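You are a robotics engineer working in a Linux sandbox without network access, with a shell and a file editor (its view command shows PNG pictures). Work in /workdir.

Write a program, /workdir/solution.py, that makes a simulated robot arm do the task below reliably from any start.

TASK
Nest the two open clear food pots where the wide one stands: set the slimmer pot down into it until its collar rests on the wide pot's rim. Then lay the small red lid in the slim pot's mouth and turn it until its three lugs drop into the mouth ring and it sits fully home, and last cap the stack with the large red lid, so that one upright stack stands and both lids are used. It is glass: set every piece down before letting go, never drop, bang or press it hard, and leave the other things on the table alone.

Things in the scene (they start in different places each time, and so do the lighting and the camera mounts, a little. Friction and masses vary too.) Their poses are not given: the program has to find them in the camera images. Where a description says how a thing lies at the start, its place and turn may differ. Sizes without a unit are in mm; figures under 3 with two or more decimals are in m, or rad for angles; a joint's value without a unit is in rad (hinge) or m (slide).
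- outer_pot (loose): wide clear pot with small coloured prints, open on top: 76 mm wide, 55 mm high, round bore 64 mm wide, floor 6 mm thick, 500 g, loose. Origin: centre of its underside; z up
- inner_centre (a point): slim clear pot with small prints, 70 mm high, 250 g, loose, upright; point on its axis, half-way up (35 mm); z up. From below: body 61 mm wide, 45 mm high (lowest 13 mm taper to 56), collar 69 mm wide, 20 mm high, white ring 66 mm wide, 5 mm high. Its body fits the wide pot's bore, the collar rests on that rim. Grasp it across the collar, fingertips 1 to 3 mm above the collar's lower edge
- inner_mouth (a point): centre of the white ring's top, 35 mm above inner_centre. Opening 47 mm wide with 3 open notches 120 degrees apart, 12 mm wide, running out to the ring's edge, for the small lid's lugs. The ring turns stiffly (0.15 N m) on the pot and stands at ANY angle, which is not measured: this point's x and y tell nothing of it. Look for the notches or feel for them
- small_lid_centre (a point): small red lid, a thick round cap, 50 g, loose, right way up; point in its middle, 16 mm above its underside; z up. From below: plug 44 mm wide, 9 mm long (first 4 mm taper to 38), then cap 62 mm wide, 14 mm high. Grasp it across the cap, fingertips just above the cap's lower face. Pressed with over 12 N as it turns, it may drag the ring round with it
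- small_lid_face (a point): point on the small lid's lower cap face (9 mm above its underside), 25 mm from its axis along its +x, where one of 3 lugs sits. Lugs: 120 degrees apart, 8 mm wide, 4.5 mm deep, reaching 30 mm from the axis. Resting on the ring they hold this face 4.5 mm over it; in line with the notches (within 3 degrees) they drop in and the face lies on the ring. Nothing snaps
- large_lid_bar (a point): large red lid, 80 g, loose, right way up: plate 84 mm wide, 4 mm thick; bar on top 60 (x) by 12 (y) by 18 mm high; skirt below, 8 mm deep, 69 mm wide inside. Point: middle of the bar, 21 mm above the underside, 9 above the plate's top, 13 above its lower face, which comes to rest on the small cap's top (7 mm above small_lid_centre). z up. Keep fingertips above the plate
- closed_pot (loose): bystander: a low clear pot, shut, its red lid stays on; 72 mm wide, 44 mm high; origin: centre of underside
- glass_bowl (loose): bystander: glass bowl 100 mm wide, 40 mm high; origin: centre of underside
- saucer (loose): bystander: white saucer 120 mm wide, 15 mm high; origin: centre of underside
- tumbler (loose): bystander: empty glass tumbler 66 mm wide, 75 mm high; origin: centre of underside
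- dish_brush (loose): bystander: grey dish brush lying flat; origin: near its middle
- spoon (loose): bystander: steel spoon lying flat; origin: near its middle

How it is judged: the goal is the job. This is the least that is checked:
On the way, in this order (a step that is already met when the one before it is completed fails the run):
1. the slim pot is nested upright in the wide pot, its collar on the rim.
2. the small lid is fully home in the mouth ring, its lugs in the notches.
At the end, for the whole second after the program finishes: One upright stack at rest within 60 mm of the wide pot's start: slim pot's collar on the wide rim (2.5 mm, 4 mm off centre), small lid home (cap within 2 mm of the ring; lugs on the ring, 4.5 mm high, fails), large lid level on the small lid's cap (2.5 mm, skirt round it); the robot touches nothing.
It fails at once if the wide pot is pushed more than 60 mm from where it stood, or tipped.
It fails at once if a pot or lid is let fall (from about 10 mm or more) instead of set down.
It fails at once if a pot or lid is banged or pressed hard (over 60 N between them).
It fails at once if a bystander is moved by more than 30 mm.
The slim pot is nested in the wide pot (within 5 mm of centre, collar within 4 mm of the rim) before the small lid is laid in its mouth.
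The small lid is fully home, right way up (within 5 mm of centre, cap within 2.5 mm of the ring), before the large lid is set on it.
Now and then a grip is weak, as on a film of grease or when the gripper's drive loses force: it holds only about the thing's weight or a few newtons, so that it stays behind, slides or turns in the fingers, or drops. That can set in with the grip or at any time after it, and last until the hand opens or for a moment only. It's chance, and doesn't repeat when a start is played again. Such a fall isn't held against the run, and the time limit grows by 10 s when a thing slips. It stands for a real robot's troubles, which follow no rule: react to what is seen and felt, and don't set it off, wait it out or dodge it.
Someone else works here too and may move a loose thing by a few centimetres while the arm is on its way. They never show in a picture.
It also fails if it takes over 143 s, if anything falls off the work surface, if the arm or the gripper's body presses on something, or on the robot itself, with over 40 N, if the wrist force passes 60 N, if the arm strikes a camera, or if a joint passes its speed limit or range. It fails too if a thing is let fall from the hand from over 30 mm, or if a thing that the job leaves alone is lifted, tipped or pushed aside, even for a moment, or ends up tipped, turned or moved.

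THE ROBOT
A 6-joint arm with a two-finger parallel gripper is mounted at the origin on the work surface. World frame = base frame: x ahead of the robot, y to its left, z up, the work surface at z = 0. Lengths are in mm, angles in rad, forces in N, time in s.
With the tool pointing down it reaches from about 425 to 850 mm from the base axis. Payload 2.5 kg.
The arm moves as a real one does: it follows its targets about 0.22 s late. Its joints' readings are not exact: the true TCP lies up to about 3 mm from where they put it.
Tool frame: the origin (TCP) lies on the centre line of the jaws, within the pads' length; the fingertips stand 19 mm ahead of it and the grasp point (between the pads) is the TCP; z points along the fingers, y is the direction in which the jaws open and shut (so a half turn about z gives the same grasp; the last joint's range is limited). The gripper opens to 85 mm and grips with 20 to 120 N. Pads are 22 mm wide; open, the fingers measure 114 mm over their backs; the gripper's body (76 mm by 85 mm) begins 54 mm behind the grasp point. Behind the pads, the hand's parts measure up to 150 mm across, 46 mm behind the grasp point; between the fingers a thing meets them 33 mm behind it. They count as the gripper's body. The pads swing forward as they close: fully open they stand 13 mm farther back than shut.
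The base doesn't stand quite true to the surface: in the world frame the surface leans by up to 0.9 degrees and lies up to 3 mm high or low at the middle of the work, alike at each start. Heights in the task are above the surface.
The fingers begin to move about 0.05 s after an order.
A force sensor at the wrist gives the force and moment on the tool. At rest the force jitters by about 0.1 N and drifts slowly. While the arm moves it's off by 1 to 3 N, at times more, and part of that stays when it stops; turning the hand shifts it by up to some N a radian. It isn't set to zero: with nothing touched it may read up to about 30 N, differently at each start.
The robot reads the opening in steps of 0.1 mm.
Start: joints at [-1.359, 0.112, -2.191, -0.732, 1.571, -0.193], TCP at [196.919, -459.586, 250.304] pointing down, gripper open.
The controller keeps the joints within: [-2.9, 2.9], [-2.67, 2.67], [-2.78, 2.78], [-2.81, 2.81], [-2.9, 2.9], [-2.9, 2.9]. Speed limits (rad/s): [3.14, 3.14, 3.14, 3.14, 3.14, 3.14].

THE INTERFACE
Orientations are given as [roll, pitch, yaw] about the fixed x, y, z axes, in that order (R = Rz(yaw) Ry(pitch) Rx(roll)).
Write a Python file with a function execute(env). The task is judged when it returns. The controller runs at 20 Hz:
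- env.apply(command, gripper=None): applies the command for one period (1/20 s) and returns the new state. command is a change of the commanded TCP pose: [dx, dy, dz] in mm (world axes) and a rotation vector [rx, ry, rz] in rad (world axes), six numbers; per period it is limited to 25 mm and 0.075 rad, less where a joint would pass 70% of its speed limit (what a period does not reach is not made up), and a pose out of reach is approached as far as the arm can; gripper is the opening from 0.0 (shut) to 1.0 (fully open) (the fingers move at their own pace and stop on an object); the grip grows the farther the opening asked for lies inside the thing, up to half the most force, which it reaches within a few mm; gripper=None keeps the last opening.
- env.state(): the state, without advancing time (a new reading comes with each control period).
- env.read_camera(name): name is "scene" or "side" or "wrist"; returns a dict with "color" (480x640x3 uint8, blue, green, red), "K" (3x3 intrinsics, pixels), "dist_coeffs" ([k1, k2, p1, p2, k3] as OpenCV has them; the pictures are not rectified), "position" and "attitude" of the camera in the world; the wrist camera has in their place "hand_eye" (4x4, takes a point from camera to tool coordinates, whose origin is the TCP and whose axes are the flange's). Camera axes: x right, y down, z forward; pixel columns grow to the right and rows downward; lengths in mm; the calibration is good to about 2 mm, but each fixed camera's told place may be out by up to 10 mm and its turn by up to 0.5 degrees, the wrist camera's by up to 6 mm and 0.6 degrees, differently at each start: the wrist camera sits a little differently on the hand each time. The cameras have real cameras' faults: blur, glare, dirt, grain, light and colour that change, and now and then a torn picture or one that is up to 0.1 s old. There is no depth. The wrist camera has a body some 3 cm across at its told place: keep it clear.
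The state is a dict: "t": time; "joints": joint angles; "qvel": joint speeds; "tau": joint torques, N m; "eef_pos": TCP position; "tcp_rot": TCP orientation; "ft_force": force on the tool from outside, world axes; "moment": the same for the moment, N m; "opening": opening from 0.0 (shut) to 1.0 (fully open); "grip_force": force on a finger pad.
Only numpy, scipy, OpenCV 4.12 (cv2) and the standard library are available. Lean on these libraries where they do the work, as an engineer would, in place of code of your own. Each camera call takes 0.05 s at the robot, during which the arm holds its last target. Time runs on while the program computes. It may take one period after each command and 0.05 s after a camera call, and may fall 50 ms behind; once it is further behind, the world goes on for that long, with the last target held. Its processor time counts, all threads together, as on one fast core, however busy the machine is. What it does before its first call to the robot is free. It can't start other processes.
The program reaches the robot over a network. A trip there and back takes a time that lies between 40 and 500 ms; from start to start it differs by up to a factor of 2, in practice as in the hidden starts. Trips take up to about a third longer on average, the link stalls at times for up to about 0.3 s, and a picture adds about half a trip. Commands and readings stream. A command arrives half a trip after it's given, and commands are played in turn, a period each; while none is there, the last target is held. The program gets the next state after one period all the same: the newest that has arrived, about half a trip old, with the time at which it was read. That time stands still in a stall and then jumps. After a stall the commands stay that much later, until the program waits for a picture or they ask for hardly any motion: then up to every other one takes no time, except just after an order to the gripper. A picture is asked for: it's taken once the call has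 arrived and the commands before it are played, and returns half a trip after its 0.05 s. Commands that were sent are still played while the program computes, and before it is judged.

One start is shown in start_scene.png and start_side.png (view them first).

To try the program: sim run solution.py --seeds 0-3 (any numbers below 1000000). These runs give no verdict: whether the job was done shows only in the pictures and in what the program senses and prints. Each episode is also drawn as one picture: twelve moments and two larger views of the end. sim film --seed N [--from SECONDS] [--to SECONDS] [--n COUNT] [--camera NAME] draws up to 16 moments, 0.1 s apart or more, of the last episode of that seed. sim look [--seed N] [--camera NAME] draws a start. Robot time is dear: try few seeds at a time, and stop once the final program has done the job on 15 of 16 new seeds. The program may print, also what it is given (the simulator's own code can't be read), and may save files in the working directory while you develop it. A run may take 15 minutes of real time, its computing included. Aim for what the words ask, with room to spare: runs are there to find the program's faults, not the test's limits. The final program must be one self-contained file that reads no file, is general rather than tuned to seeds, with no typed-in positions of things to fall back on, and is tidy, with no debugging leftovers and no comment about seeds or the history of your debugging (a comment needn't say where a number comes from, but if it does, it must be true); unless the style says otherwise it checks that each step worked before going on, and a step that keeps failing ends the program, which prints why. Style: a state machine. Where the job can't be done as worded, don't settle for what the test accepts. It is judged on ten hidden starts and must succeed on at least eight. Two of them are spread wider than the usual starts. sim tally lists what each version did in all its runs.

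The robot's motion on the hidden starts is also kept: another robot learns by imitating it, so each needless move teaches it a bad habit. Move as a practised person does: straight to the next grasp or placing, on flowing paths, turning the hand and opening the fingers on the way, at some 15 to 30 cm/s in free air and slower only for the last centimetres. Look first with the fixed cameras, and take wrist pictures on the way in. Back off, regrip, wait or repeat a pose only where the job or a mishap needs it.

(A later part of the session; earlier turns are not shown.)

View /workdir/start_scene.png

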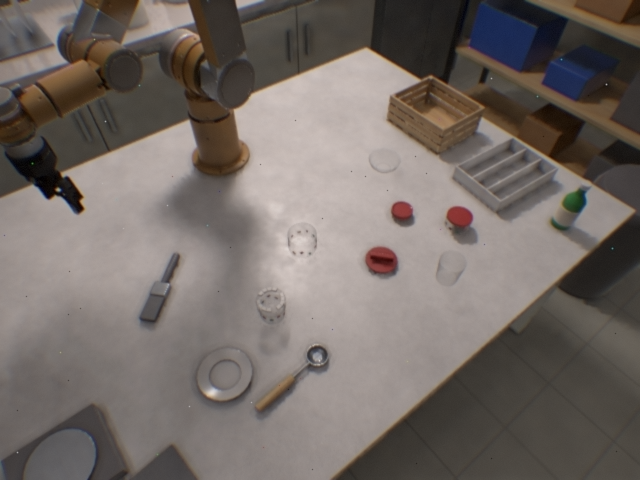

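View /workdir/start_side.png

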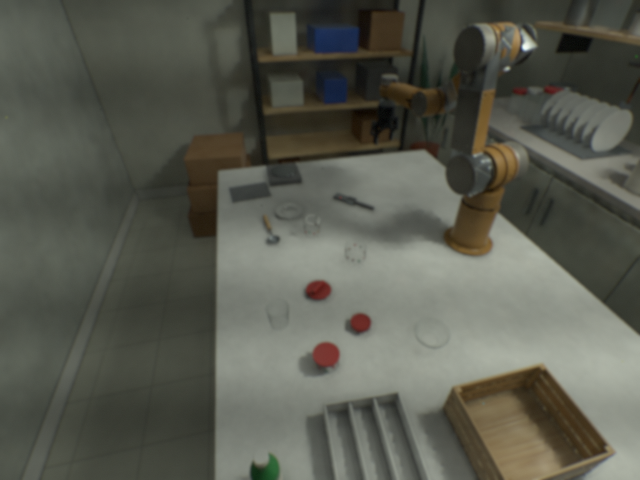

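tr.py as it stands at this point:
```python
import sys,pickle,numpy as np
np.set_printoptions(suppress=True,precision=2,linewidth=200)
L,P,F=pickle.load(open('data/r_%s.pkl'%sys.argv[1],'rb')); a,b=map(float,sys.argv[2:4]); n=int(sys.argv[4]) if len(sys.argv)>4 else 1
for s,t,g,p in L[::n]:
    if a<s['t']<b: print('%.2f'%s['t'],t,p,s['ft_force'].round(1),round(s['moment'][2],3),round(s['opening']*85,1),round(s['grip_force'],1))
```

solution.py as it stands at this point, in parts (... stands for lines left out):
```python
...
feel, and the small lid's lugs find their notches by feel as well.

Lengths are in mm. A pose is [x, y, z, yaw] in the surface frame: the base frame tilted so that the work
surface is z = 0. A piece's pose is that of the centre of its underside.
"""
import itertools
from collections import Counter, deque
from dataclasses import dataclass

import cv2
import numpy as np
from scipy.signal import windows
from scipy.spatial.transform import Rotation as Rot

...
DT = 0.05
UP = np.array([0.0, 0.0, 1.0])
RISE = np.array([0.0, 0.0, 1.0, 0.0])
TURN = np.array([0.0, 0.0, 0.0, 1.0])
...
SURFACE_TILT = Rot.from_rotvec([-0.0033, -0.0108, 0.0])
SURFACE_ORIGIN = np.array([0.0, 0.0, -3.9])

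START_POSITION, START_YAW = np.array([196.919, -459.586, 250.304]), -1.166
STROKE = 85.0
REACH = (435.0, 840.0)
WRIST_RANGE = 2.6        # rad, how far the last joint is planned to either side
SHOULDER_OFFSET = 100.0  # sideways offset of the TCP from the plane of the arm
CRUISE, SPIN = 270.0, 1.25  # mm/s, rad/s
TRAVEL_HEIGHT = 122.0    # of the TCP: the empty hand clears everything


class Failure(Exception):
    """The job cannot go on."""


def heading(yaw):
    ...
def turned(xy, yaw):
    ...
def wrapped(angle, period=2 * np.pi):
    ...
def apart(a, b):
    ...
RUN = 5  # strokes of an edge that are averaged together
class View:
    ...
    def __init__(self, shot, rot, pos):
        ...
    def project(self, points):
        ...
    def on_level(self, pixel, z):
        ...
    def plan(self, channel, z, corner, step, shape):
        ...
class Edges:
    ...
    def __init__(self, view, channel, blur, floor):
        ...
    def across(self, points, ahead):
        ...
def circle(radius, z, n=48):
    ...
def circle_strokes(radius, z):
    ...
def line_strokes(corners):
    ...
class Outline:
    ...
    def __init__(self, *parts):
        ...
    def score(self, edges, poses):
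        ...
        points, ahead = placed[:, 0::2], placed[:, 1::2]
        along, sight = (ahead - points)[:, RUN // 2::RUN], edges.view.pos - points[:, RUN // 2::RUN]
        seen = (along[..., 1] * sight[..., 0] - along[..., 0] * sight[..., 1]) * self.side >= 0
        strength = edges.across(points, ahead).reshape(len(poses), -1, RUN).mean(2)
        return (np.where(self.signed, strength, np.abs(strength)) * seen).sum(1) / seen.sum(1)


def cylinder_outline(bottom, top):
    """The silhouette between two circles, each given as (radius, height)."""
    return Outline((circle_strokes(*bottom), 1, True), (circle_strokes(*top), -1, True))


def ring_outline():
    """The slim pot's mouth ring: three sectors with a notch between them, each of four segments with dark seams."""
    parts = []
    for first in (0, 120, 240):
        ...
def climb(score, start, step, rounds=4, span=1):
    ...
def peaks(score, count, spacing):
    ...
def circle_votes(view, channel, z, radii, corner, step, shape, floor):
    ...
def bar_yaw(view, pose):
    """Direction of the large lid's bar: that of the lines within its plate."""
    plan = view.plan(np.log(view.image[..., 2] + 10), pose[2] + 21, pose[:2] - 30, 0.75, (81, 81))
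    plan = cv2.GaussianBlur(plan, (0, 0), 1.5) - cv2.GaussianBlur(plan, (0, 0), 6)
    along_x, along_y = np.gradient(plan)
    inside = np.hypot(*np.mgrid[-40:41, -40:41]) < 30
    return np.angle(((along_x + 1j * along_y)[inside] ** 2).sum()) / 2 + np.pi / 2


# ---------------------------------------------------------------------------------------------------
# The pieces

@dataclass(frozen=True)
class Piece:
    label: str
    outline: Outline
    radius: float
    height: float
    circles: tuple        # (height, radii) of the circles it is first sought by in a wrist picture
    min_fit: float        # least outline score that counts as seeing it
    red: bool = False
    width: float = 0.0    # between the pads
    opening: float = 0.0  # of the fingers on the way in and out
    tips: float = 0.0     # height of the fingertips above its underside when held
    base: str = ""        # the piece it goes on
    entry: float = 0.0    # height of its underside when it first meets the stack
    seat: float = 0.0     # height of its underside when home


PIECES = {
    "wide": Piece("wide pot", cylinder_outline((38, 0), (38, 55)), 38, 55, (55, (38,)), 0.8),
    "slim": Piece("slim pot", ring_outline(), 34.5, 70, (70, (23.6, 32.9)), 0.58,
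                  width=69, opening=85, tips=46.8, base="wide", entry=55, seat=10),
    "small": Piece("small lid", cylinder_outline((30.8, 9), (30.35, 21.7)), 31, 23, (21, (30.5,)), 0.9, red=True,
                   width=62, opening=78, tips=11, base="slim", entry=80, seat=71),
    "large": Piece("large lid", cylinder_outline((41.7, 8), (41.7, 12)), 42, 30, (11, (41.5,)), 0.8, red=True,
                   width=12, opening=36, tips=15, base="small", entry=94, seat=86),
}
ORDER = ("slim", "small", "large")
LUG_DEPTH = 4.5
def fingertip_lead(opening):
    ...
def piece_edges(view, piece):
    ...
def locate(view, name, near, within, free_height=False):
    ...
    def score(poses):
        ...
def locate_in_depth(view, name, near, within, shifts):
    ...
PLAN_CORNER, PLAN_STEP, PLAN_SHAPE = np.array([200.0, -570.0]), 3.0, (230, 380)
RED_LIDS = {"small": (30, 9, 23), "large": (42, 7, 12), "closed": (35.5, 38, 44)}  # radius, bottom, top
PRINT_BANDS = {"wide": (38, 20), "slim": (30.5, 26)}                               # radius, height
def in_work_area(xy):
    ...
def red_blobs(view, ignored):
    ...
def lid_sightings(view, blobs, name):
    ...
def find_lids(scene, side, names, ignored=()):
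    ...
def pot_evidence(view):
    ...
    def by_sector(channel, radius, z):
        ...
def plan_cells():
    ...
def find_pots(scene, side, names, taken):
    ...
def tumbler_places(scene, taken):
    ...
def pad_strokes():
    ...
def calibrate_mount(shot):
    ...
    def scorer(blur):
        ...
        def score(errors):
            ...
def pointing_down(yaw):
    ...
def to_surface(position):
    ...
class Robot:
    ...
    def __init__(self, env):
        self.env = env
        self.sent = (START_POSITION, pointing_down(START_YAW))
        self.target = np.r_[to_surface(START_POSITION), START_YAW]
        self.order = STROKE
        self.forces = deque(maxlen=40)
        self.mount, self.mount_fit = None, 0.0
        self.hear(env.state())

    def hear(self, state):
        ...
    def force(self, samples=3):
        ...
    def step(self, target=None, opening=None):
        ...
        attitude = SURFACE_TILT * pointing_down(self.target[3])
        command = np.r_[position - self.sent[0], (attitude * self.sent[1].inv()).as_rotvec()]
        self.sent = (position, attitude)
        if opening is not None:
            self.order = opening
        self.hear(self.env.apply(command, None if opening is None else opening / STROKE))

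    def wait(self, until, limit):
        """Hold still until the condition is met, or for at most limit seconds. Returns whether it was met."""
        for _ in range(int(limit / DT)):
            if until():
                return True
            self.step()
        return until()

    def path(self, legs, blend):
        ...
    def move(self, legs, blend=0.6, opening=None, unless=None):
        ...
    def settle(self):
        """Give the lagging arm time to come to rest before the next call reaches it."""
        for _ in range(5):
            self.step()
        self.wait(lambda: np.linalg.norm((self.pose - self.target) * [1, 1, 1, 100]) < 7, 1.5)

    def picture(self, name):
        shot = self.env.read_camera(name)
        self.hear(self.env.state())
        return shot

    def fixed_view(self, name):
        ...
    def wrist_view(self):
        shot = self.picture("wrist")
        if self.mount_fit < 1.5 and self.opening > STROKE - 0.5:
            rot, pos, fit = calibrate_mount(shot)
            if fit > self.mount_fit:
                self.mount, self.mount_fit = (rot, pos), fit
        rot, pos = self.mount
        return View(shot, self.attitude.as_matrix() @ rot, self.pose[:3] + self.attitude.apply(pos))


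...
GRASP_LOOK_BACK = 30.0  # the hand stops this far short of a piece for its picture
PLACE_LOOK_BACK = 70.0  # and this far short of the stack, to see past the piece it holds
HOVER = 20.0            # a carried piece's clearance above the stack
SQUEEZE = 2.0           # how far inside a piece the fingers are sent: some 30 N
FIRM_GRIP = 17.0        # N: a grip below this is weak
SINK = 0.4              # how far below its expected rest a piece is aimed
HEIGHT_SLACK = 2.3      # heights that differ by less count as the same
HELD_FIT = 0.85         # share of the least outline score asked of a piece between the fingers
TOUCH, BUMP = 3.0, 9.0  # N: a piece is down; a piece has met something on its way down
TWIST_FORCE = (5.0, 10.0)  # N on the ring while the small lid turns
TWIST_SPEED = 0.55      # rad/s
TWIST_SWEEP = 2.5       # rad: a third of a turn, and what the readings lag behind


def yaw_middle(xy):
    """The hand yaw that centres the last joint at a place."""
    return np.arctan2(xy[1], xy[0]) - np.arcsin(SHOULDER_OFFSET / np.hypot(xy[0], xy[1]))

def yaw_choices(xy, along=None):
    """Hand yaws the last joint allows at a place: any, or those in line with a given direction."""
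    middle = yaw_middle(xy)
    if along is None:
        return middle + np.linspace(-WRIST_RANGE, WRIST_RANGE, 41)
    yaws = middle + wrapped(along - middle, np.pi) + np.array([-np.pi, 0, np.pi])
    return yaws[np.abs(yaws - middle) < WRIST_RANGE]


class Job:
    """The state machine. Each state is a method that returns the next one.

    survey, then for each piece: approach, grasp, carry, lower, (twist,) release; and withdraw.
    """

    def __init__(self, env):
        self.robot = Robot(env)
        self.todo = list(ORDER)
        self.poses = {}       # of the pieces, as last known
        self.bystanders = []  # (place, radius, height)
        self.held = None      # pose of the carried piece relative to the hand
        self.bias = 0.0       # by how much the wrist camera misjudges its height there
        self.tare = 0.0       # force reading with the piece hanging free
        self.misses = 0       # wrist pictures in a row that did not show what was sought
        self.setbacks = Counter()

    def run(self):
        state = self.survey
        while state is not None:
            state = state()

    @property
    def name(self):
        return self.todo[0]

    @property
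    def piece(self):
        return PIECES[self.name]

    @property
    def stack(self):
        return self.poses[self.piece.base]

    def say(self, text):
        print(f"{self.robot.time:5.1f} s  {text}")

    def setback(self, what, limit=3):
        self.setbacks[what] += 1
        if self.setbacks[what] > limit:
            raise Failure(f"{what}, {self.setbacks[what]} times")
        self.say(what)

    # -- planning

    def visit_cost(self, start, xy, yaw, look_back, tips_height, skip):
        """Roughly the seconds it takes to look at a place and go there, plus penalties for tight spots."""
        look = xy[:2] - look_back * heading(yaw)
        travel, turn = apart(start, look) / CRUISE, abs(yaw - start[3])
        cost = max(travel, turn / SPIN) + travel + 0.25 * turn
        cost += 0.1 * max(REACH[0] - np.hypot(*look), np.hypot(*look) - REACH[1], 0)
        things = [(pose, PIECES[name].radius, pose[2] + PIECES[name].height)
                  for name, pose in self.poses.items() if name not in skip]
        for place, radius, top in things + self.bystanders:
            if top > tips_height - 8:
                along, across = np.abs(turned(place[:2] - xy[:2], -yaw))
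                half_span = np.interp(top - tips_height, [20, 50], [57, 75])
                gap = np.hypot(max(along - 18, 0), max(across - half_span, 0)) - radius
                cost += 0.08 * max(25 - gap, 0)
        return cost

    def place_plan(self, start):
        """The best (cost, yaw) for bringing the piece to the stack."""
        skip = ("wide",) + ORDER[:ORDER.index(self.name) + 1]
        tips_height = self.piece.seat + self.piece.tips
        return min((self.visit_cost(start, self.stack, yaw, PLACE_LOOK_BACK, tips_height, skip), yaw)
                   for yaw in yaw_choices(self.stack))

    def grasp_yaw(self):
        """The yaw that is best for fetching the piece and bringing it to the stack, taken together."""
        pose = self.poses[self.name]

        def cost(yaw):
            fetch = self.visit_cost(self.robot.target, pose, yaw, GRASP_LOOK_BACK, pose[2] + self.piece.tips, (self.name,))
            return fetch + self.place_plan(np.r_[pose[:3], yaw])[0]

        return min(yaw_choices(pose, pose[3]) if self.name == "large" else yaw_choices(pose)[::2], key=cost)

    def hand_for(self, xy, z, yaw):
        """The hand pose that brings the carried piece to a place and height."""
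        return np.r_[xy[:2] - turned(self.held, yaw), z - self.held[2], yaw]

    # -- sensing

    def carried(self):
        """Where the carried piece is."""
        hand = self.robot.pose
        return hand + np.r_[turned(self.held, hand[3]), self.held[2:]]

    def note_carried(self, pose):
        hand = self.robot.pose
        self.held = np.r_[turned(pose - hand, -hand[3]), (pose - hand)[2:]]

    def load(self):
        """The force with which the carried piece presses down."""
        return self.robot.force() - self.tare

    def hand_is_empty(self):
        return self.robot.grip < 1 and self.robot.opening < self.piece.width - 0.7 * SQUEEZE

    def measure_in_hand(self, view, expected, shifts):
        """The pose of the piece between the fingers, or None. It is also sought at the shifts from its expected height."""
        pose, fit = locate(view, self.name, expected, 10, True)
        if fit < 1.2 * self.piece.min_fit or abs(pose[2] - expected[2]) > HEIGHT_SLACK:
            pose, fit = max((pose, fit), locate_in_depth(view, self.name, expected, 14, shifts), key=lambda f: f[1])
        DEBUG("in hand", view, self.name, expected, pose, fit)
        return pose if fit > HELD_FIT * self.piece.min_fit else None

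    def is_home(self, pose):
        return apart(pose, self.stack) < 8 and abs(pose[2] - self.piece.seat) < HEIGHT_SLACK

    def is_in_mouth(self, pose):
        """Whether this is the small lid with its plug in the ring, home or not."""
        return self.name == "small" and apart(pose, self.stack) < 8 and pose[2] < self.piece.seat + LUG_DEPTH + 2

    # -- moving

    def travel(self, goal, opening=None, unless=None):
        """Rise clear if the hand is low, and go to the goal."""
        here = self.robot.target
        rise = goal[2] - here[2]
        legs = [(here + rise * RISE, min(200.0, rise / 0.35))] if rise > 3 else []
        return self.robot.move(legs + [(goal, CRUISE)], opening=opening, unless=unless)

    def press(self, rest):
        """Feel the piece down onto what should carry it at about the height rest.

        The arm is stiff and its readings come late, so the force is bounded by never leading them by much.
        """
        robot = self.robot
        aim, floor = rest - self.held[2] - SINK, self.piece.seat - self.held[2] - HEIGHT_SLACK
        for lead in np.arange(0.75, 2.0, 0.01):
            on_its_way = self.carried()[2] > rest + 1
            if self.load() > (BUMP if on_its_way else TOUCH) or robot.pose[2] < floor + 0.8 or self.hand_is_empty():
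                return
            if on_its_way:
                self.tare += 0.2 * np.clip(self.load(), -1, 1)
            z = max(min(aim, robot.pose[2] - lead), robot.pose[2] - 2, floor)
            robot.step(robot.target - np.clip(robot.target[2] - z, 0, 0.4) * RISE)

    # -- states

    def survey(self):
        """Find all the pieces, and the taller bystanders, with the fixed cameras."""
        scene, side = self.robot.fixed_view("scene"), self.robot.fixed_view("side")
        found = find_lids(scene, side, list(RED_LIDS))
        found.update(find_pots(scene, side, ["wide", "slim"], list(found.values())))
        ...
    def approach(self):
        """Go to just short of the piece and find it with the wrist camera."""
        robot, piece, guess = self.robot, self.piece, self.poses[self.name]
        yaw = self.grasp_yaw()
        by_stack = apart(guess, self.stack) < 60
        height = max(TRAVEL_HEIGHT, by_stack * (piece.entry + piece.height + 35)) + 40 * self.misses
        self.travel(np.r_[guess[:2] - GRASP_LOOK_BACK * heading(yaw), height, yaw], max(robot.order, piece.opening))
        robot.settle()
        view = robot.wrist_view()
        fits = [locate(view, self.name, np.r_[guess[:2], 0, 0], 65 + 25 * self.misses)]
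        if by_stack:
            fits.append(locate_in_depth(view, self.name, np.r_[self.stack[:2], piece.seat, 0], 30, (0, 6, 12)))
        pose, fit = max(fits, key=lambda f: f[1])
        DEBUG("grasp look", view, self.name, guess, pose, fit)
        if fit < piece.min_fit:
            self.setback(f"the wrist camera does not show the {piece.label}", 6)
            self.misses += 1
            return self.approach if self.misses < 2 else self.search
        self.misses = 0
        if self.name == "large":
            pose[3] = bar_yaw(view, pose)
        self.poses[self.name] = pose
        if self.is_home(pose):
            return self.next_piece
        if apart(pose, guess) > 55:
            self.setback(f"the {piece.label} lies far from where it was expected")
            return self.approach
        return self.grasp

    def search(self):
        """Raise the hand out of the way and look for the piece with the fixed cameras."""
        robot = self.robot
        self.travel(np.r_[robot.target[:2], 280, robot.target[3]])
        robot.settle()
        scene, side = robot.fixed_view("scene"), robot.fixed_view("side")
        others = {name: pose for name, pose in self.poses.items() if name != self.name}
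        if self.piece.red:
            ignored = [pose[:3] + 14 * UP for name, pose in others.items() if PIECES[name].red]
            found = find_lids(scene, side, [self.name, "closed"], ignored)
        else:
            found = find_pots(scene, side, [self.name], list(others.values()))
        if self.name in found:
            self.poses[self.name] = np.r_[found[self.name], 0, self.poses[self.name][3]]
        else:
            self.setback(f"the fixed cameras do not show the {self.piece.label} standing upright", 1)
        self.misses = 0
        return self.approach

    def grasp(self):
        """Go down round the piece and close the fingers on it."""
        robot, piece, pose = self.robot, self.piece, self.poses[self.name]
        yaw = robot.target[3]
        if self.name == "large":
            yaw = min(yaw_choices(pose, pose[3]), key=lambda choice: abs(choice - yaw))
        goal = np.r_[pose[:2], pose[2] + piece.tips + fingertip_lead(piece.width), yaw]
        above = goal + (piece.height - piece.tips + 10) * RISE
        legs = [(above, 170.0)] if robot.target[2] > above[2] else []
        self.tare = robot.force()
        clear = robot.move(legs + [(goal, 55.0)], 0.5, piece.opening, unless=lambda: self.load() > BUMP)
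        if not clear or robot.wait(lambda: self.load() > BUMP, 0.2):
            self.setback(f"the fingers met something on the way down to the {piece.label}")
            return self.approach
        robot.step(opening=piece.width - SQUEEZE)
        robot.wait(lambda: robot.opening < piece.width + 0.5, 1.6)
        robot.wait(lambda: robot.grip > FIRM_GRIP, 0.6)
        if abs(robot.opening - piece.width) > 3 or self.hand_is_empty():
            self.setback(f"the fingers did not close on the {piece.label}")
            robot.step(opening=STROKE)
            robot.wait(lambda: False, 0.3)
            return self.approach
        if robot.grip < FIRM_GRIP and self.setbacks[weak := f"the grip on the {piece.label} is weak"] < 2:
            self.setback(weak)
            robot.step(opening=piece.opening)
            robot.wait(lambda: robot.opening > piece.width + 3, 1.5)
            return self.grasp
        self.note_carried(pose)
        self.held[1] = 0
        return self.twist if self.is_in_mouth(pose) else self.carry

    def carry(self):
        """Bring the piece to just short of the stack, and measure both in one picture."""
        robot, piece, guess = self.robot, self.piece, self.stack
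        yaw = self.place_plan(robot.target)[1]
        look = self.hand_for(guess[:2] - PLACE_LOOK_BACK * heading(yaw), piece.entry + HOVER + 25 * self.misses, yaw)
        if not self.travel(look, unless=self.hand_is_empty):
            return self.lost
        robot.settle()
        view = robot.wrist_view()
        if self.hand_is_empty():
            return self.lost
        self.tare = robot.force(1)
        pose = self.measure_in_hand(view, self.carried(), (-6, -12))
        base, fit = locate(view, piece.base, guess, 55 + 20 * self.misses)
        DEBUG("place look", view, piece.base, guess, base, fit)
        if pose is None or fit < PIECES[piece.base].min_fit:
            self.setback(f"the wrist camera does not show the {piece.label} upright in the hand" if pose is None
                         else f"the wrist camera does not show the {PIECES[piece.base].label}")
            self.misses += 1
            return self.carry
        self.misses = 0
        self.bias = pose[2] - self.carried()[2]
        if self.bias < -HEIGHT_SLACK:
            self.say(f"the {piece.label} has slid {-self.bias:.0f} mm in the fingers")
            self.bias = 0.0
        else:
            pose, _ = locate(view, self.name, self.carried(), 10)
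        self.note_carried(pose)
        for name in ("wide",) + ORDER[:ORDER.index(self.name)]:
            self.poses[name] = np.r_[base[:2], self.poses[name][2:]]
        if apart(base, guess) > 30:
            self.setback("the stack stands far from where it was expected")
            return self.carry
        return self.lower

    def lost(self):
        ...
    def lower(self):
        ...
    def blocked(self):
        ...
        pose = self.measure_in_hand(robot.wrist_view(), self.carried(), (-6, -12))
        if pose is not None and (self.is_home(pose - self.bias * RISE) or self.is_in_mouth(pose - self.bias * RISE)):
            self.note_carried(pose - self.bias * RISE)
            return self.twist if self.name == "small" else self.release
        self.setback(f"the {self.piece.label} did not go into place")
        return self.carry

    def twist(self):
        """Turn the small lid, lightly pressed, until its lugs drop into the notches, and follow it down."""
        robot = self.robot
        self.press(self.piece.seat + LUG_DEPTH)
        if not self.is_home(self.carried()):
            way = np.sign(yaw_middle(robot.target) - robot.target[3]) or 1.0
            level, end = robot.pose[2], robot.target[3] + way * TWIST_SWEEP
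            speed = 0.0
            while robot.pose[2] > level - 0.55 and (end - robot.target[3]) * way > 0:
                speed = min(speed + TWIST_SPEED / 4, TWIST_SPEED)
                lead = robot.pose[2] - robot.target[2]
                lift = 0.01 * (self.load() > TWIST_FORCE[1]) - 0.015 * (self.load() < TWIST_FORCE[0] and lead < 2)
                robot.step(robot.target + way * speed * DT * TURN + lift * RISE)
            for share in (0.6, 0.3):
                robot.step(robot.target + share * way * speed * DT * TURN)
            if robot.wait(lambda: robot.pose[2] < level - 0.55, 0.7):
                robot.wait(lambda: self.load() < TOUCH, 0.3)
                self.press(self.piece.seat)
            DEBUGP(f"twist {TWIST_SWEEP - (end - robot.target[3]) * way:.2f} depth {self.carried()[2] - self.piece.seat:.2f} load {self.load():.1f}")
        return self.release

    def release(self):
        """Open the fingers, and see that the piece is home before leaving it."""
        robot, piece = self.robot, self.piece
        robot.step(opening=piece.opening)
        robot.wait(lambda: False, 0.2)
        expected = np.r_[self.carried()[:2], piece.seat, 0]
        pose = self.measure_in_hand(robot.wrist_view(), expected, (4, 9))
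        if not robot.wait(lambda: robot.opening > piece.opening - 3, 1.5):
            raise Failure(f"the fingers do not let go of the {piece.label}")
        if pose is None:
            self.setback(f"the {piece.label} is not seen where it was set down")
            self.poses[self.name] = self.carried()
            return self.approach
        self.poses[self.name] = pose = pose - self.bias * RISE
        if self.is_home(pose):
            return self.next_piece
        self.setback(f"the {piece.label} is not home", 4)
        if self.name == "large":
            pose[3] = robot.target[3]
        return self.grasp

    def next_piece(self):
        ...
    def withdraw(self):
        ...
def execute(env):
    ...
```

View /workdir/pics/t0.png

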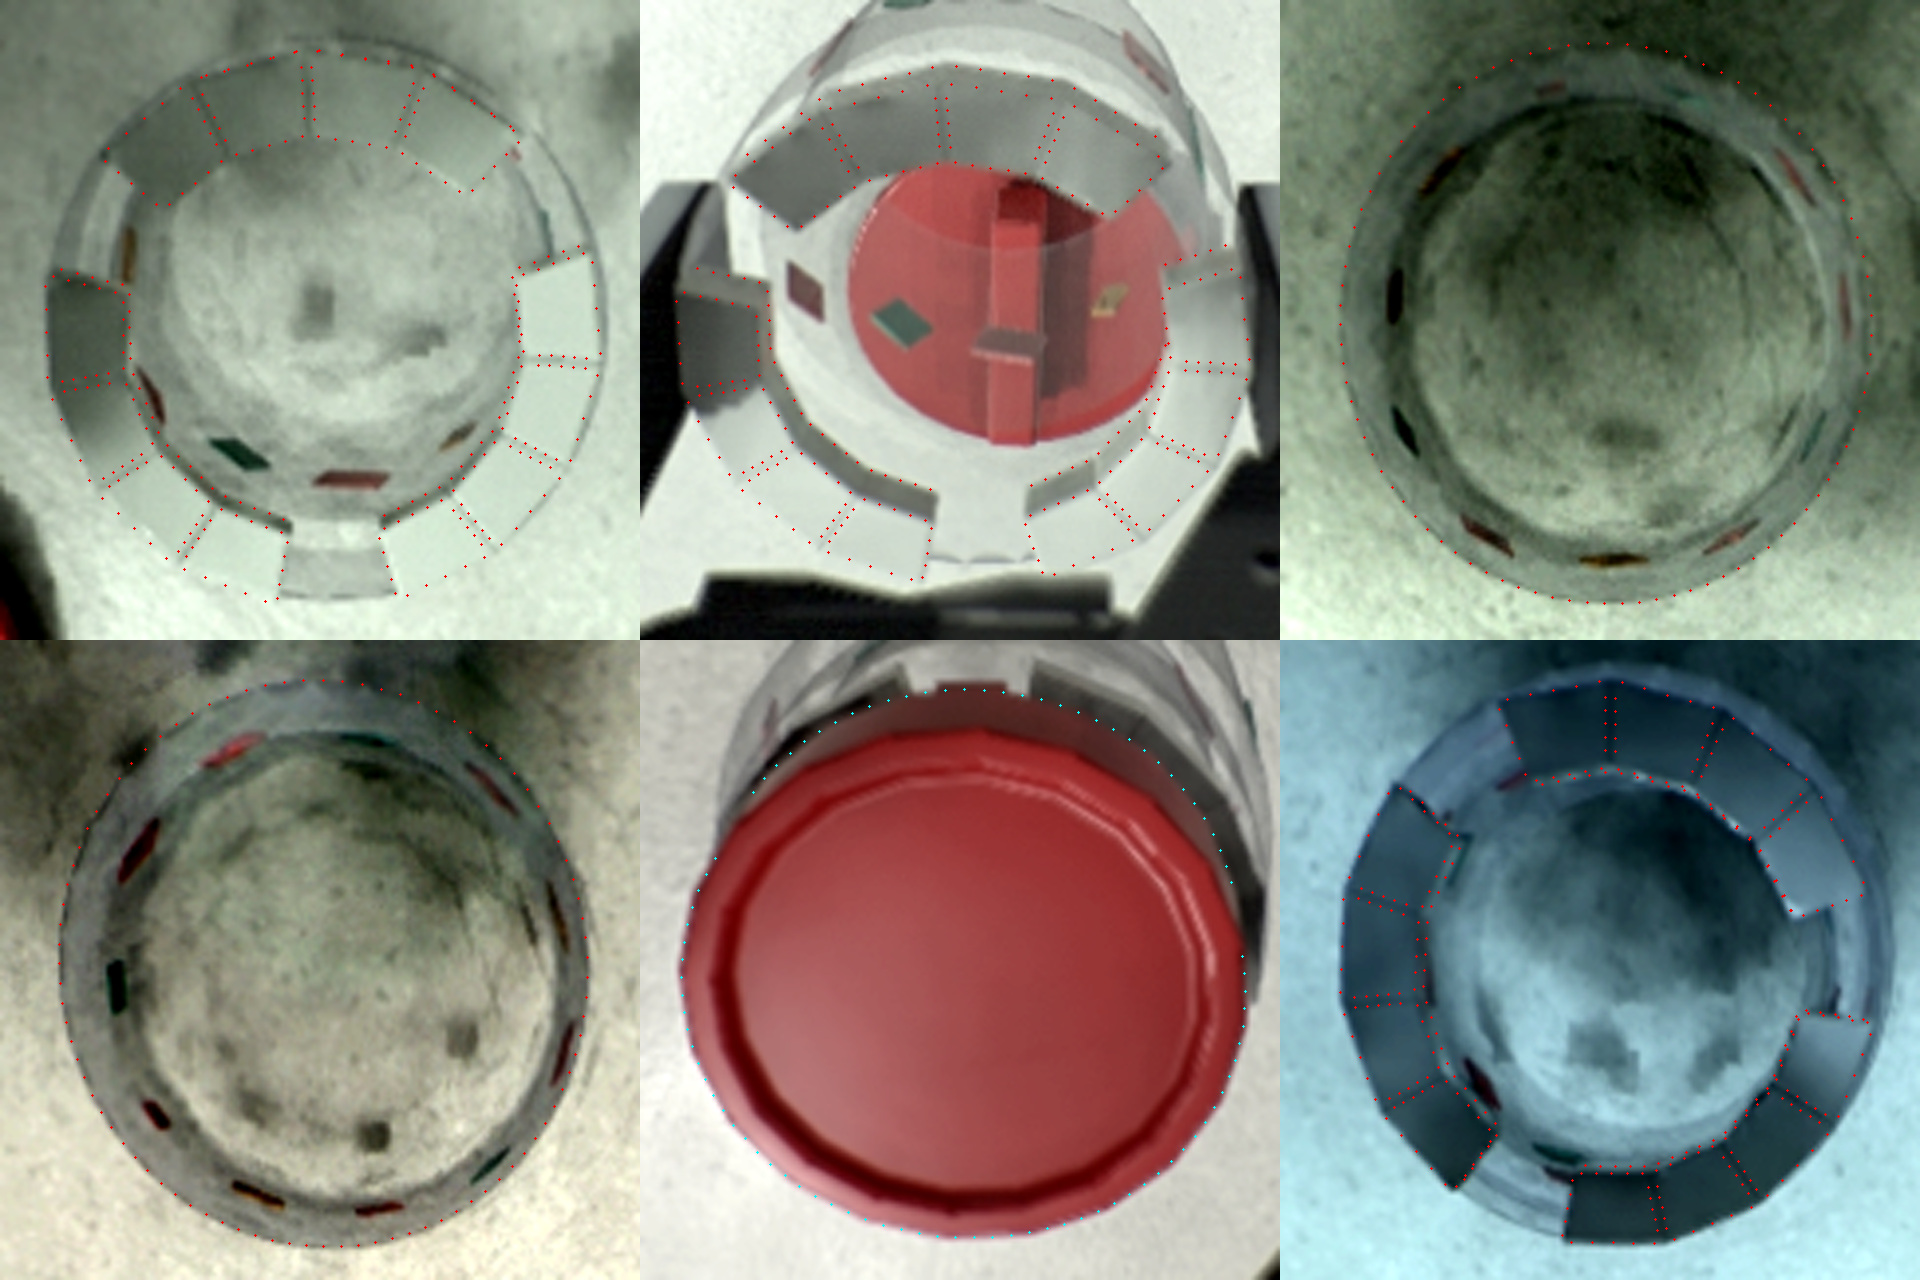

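```bash
cd /workdir; cat > tune2.py <<'E'
import sys,pickle,glob,time,dataclasses
import solution
from solution import *
np.set_printoptions(suppress=True,precision=2,linewidth=200)
T=[];N=[]
for f in sorted(glob.glob('data/r_*')):
    L,P,F=pickle.load(open(f,'rb'))
    for tag,i,rot,pos,name,guess,pose,fit in F:
        if name=='wide': T.append((View(P[i],rot,pos),guess,pose))
        elif tag=='grasp look': N.append((View(P[i],rot,pos),guess+[0,0,0,0] if name=='slim' else guess+[0,70,0,0],name))
for lab,O in [('signed',cylinder_outline((38,0),(38,55))),('uns',Outline((circle_strokes(38,0),1,False),(circle_strokes(38,55),-1,False))),('uns+foot',Outline((circle_strokes(38,0),0,False),(circle_strokes(38,55),-1,False))),('uns+foot37.5',Outline((circle_strokes(37.3,0),0,False),(circle_strokes(38,55),-1,False)))]:
    PIECES['wide']=dataclasses.replace(PIECES['wide'],outline=O)
    r=[locate(v,'wide',g,55) for v,g,p in T]
    print(lab,np.array([x[1] for x in r]),'\n   err',np.array([apart(x[0],t[2]) for x,t in zip(r,T)]))
    print('   null slim',np.sort([locate(v,'wide',g,55)[1] for v,g,n in N if n=='slim'])[-5:],'other',np.sort([locate(v,'wide',g,55)[1] for v,g,n in N if n!='slim'])[-9:])
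E
python3 tune2.py
```

```text
signed [1.69 0.97 1.4  1.87 1.77 1.17 1.45 1.87 1.47 2.   1.83 1.74 1.58 1.84] 
   err [0.  0.  0.  0.  0.  0.  0.  0.  0.1 0.  0.  0.  0.  0. ]
   null slim [0.57 0.63 0.68 0.72 0.77] other [0.26 0.27 0.29 0.31 0.44 0.53 0.55 0.57 0.77]
uns [1.69 1.16 1.4  1.87 1.77 1.39 1.46 1.87 1.47 2.   1.83 1.74 1.69 1.84] 
   err [0.   0.5  0.   0.   0.   0.56 0.   0.   0.1  0.   0.11 0.   0.1  0.  ]
   null slim [0.72 0.76 0.77 0.77 0.79] other [0.56 0.57 0.57 0.57 0.58 0.6  0.62 0.65 0.77]
uns+foot [1.48 1.02 1.29 1.61 1.57 1.19 1.34 1.65 1.38 1.76 1.58 1.46 1.42 1.56] 
   err [0.2  0.67 0.18 0.14 0.1  0.25 0.   0.1  0.1  0.   0.11 0.1  0.14 0.  ]
   null slim [0.64 0.64 0.64 0.64 0.66] other [0.44 0.44 0.45 0.46 0.48 0.49 0.5  0.53 0.57]
uns+foot37.5 [1.44 1.07 1.25 1.48 1.45 1.12 1.2  1.58 1.24 1.61 1.5  1.39 1.36 1.51] 
   err [0.   0.67 0.   0.11 0.11 0.49 0.   0.14 0.   0.07 0.11 0.   0.14 0.1 ]
   null slim [0.64 0.64 0.65 0.66 0.66] other [0.44 0.45 0.45 0.46 0.46 0.51 0.52 0.53 0.56]
```

```bash
cd /workdir; python3 - <<'E'
import pickle,numpy as np
for k,t in [('52355',2.8),('52866',4.0),('70152',3.3),('39527',4.1),('56530',4.5)]:
    L,P,F=pickle.load(open('data/r_%s.pkl'%k,'rb')); l=min(L,key=lambda l:abs(l[0]['t']-t)); d=l[3][:3]-F[0][5][:3]-[0,0,35]
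    print(k,'dist at move',np.linalg.norm(d).round(),'look at',P[2]['after']['t'], 'min j3',min(l[0]['joints'][2] for l in L).round(2),'min r',min(np.hypot(*l[3][:2]) for l in L).round(),'max j6',max(abs(l[0]['joints'][5]) for l in L).round(2))
E
python3 - <<'E'
s=open('/workdir/solution.py').read()
def rep(a,b):
    global s
    assert s.count(a)==1,(s.count(a),a); s=s.replace(a,b)
def between(a,b,new):
    global s
    i=s.index(a); j=s.index(b,i); s=s[:i]+new+s[j:]
rep("from dataclasses import dataclass","from dataclasses import dataclass, replace")
rep('''def cylinder_outline(bottom, top):
    """The silhouette between two circles, each given as (radius, height)."""
    return Outline((circle_strokes(*bottom), 1, True), (circle_strokes(*top), -1, True))
''','''def lid_outline(bottom, top):
    """The silhouette between two circles, each given as (radius, height)."""
    return Outline((circle_strokes(*bottom), 1, True), (circle_strokes(*top), -1, True))


def wide_pot_outline():
    """The rim, and the foot seen through the glass. The wall may be lighter or darker than the table."""
    return Outline((circle_strokes(37.7, 0), 0, False), (circle_strokes(38, 55), -1, False))
''')
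rep("cylinder_outline((38, 0), (38, 55)), 38, 55, (55, (38,)), 0.8)","wide_pot_outline(), 38, 55, (55, (38,)), 0.78)")
s=s.replace("cylinder_outline","lid_outline")
rep('''ORDER = (''','''LARGE_LID_BY_ITS_ENDS = replace(PIECES["large"], width=60, opening=76)  # where there is no room across the bar
ORDER = (''')
rep('''        self.hear(self.env.state())
        return shot
''','''        state = self.env.state()
        self.hear(state)
        if np.abs(state["qvel"]).max() < 0.01 and np.linalg.norm((self.pose - self.target)[:3]) > 7:
            self.sent = (np.array(state["eef_pos"]), self.sent[1])  # the target was out of reach
            self.target = np.r_[self.pose[:3], self.target[3]]
        return shot
''')
rep('''        shot = self.picture("wrist")
        if self.mount_fit < 1.5 and''','''        """A wrist picture. Those with the fingers fully open calibrate the mount, until one fits well."""
        shot = self.picture("wrist")
        if self.mount_fit < GOOD_MOUNT_FIT and''')
rep("self.mount, self.mount_fit = None, 0.0","self.mount, self.mount_fit = None, -np.inf")
rep("TRAVEL_HEIGHT = 122.0 ","GOOD_MOUNT_FIT = 1.3     # edge score of the pads in the wrist picture\nTRAVEL_HEIGHT = 122.0 ")

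between("    def visit_cost(","    def hand_for(",'''    def obstacles(self, skip):
        """(place, radius, top) of the known things but the named pieces."""
        return self.bystanders + [(pose, PIECES[name].radius, pose[2] + PIECES[name].height)
                                  for name, pose in self.poses.items() if name not in skip]

    def room(self, piece, pose, yaw, skip):
        """The least gap between other things and the open hand round a piece, up to 25 mm."""
        gaps, tips = [25.0], pose[2] + piece.tips
        for place, radius, top in self.obstacles(skip):
            if top > tips - 8:
                along, across = np.abs(turned(place[:2] - pose[:2], -yaw))
                half_span = np.interp(top - tips, [20, 50], [piece.opening / 2 + 14.5, 75])
                gaps.append(np.hypot(max(along - 18, 0), max(across - half_span, 0)) - radius)
        return min(gaps)

    def visit_cost(self, start, pose, yaw, look_back, skip):
        """Roughly the seconds it takes to look at a place and go there, plus penalties for tight spots."""
        look = pose[:2] - look_back * heading(yaw)
        travel, turn = apart(start, look) / CRUISE, abs(yaw - start[3])
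        out_of_reach = max(REACH[0] - np.hypot(*look), np.hypot(*look) - REACH[1], 0)
        return max(travel, turn / SPIN) + travel + 0.25 * turn + 0.1 * (out_of_reach - self.room(self.piece, pose, yaw, skip))

    def place_plan(self, start):
        """The best (cost, yaw) for bringing the piece to the stack."""
        seat = np.r_[self.stack[:2], self.piece.seat]
        return min((self.visit_cost(start, seat, yaw, PLACE_LOOK_BACK, self.stacked + (self.name,)), yaw)
                   for yaw in yaw_choices(seat))

    def grasp_yaws(self):
        pose = self.poses[self.name]
        if self.name != "large":
            return yaw_choices(pose)[::2]
        return yaw_choices(pose, pose[3] + np.pi / 2 * self.by_its_ends)

    def plan_grasp(self):
        """Choose how to hold the piece. Returns the yaw that is best for fetching and placing it taken together."""
        pose, skip = self.poses[self.name], (self.name,)
        if self.name == "large":
            across = self.room(PIECES["large"], pose, pose[3], skip)
            self.by_its_ends = across < min(8, self.room(LARGE_LID_BY_ITS_ENDS, pose, pose[3] + np.pi / 2, skip))
        return min(self.grasp_yaws(), key=lambda yaw: self.place_plan(np.r_[pose[:3], yaw])[0]
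                   + self.visit_cost(self.robot.target, pose, yaw, GRASP_LOOK_BACK, skip))

    def carry_height(self, goal):
        """How high the piece's underside must go on the way to a place near the stack."""
        way = np.linspace(self.robot.target[:2], goal, 20)
        tops = [top for place, radius, top in self.obstacles((self.name,))
                if np.linalg.norm(way - place[:2], axis=1).min() < radius + self.piece.radius + 20]
        return max(tops + [self.piece.entry]) + HOVER

''')
rep('''        return PIECES[self.name]

''','''        return LARGE_LID_BY_ITS_ENDS if self.by_its_ends else PIECES[self.name]

    @property
    def stacked(self):
        return ("wide",) + ORDER[:ORDER.index(self.name)]

''')
rep('''        self.held = None ''','''        self.by_its_ends = False\n        self.held = None ''')
rep('''    def is_home(self, pose):
        return apart(pose, self.stack) < 8 and abs(pose[2] - self.piece.seat) < HEIGHT_SLACK
''','''    def depth_to_go(self):
        """How far the carried piece is above its seat."""
        return self.carried()[2] - self.piece.seat

    def is_home(self, pose, slack=HEIGHT_SLACK):
        return apart(pose, self.stack) < 8 and -2 * HEIGHT_SLACK < pose[2] - self.piece.seat < slack
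''')
rep('''                self.tare += 0.2 * np.clip(self.load(), -1, 1)
''','''                self.tare = np.clip(self.tare + 0.2 * np.clip(self.load(), -1, 1), *tare_range)
''')
rep('''        for lead in np.arange(0.75, 2.0, 0.01):''','''        tare_range = (self.tare - TOUCH, self.tare + TOUCH)
        for lead in np.arange(0.75, 2.0, 0.01):''')
rep('''    # -- states
''','''    def turn_until_drop(self, way):
        """Turn the small lid, lightly pressed on the ring. Returns whether the hand sank as its lugs dropped in."""
        robot = self.robot
        dropped_below, end, speed = robot.pose[2] - 0.55, robot.target[3] + way * TWIST_SWEEP, 0.0
        while robot.pose[2] > dropped_below and (end - robot.target[3]) * way > 0:
            speed = min(speed + TWIST_SPEED / 4, TWIST_SPEED)
            slack = self.load() < TWIST_FORCE[0] and robot.pose[2] - robot.target[2] < 2
            lift = 0.01 * (self.load() > TWIST_FORCE[1]) - 0.015 * slack
            robot.step(robot.target + way * speed * DT * TURN + lift * RISE)
        for share in (0.6, 0.3):
            robot.step(robot.target + share * way * speed * DT * TURN)
        return robot.wait(lambda: robot.pose[2] < dropped_below, 0.7)

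    # -- states
''')
between("    def twist(self):","    def release(self):",'''    def twist(self):
        """Turn the small lid until its lugs drop into the notches, and follow it down."""
        robot, seat = self.robot, self.piece.seat
        self.press(seat + LUG_DEPTH)
        way = np.copysign(1, yaw_middle(robot.target) - robot.target[3])
        if self.depth_to_go() > LUG_DEPTH - 1.5 and not self.turn_until_drop(way):
            return self.release
        for back_turn in LUG_FREEING_TURNS:
            if self.depth_to_go() < FELT_SLACK:
                break
            robot.move([(robot.target - way * back_turn * TURN, CRUISE)], 0.2)
            robot.wait(lambda: self.load() < BUMP, 1.0)
            self.press(seat)
            DEBUGP(f"twist {back_turn} depth {self.depth_to_go():.2f} load {self.load():.1f}")
        return self.release

''')
rep('''TWIST_SWEEP = 2.5 ''','''LUG_FREEING_TURNS = (0.07, 0.12, -0.3)  # rad: back to the middle of the notches, then to and fro if a lug hangs\nTWIST_SWEEP = 2.5 ''')
rep('''HELD_FIT = ''','''FELT_SLACK = 0.9        # and those that are felt rather than seen\nHELD_FIT = ''')
rep('''        robot.step(opening=piece.opening)
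        robot.wait(lambda: False, 0.2)
''','''        felt_home = abs(self.depth_to_go()) < FELT_SLACK
        robot.step(opening=piece.opening)
        robot.pause(0.2)
''')
rep('''        if self.is_home(pose):
            return self.next_piece
        self.setback(f"the {piece.label} is not home", 4)
        if self.name == "large":
            pose[3] = robot.target[3]
''','''        if self.is_home(pose, HEIGHT_SLACK if felt_home else 1.5):
            return self.next_piece
        self.setback(f"the {piece.label} is not home", 4)
        pose[3] = robot.target[3] + np.pi / 2 * self.by_its_ends
''')
rep("robot.wait(lambda: False, 0.3)","robot.pause(0.3)")
rep('''        for _ in range(5):
            self.step()
''','''        self.pause(0.25)
''')
rep('''    def wait(self, until, limit):''','''    def pause(self, seconds):
        for _ in range(round(seconds / DT)):
            self.step()

    def wait(self, until, limit):''')
rep("range(int(limit / DT))","range(round(limit / DT))")
rep("yaw = self.grasp_yaw()\n","yaw = self.plan_grasp()\n")
rep('''        robot, piece, guess = self.robot, self.piece, self.poses[self.name]
        yaw = self.plan_grasp()
''','''        yaw = self.plan_grasp()
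        robot, piece, guess = self.robot, self.piece, self.poses[self.name]
''')
rep('''        if fit < piece.min_fit:
            self.setback(f"the wrist camera does not show the {piece.label}", 6)
            self.misses += 1
            return self.approach if self.misses < 2 else self.search
''','''        if robot.mount_fit < GOOD_MOUNT_FIT:
            self.setback("the wrist camera does not show the fingers")
            return self.approach
        if fit < piece.min_fit:
            self.setback(f"the wrist camera does not show the {piece.label}", 6)
            self.misses += 1
            return self.approach if self.misses < 2 else self.search
''')
rep('''        if self.is_home(pose):
            return self.next_piece
        if apart(pose, guess) > 55:
            self.setback(f"the {piece.label} lies far from where it was expected")
            return self.approach
''','''        if self.is_home(pose, 1.5):
            return self.next_piece
        cramped = apart(pose, guess) > 12 and pose[2] == 0 and self.room(piece, pose, self.nearest_grasp_yaw(), (self.name,)) < 4
        if cramped or apart(pose, guess) > 55:
            self.setback(f"the {piece.label} has moved enough to need a new approach")
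            return self.approach
''')
rep('''    def plan_grasp(self):''','''    def nearest_grasp_yaw(self):
        yaw = self.robot.target[3]
        return min(self.grasp_yaws(), key=lambda choice: abs(choice - yaw)) if self.name == "large" else yaw

    def plan_grasp(self):''')
rep('''        yaw = robot.target[3]
        if self.name == "large":
            yaw = min(yaw_choices(pose, pose[3]), key=lambda choice: abs(choice - yaw))
        goal = np.r_[pose[:2], pose[2] + piece.tips + fingertip_lead(piece.width), yaw]
''','''        goal = np.r_[pose[:2], pose[2] + piece.tips + fingertip_lead(piece.width), self.nearest_grasp_yaw()]
''')
between("    def search(self):","    def grasp(self):",'''    def survey_from_above(self):
        """Raise the hand out of the fixed cameras' way and take their pictures."""
        robot = self.robot
        self.travel(np.r_[robot.target[:2], 280, robot.target[3]])
        robot.settle()
        self.misses = 0
        return robot.fixed_view("scene"), robot.fixed_view("side")

    def search(self):
        """Look for the piece with the fixed cameras."""
        views = self.survey_from_above()
        others = {name: pose for name, pose in self.poses.items() if name != self.name}
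        if self.piece.red:
            ignored = [pose[:3] + 14 * UP for name, pose in others.items() if PIECES[name].red]
            found = find_lids(*views, [self.name, "closed"], ignored)
        else:
            found = find_pots(*views, [self.name], list(others.values()))
        if self.name in found:
            self.poses[self.name] = np.r_[found[self.name], 0, self.poses[self.name][3]]
        else:
            self.setback(f"the fixed cameras do not show the {self.piece.label} standing upright", 1)
        return self.approach

    def search_stack(self):
        """Look for the wide pot with the fixed cameras, past the piece in the hand."""
        views = self.survey_from_above()
        taken = [view.on_level(view.project(self.carried()[:3] + 25 * UP), 20) for view in views]
        found = find_pots(*views, ["wide"], taken + [self.poses[name] for name in self.todo[1:]])
        if found:
            self.note_stack(found["wide"])
        return self.carry

''')
# move the helper next to the other moves
i=s.index("    def survey_from_above"); j=s.index("    def search(self)"); blk=s[i:j]; s=s[:i]+s[j:]
s=s.replace("    def press(self, rest):",blk+"    def press(self, rest):")
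rep('''    def load(self):''','''    def note_stack(self, xy):
        for name in self.stacked:
            self.poses[name] = np.r_[xy[:2], self.poses[name][2:]]

    def load(self):''')
rep('''        for name in ("wide",) + ORDER[:ORDER.index(self.name)]:
            self.poses[name] = np.r_[base[:2], self.poses[name][2:]]
''','''        self.note_stack(base)
''')
rep('''        look = self.hand_for(guess[:2] - PLACE_LOOK_BACK * heading(yaw), piece.entry + HOVER + 25 * self.misses, yaw)
        if not self.travel(look, unless''','''        look = guess[:2] - PLACE_LOOK_BACK * heading(yaw)
        if not self.travel(self.hand_for(look, self.carry_height(look) + 25 * self.misses, yaw), unless''')
between("        if pose is None or fit < PIECES[piece.base].min_fit:","        self.misses = 0\n        self.bias",'''        if pose is None:
            self.setback(f"the wrist camera does not show the {piece.label} upright in the hand")
            return self.carry
        if fit < PIECES[piece.base].min_fit:
            self.setback(f"the wrist camera does not show the {PIECES[piece.base].label} in place", 5)
            self.misses += 1
            return self.carry if self.misses < 3 else self.search_stack
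''')
open('/workdir/solution.py','w').write(s)
E
sed -n '/^class Job/,$p' solution.py | head -0; python3 -c "import solution"
```

```text
52355 dist at move 196.0 look at 3.9333 min j3 -2.42 min r 472.0 max j6 2.19
52866 dist at move 305.0 look at 5.975 min j3 -2.43 min r 458.0 max j6 2.56
70152 dist at move 192.0 look at 4.35 min j3 -2.52 min r 443.0 max j6 2.2
39527 dist at move 188.0 look at 5.3083 min j3 -2.48 min r 444.0 max j6 1.36
56530 dist at move 268.0 look at 6.3083 min j3 -2.59 min r 423.0 max j6 1.38
```

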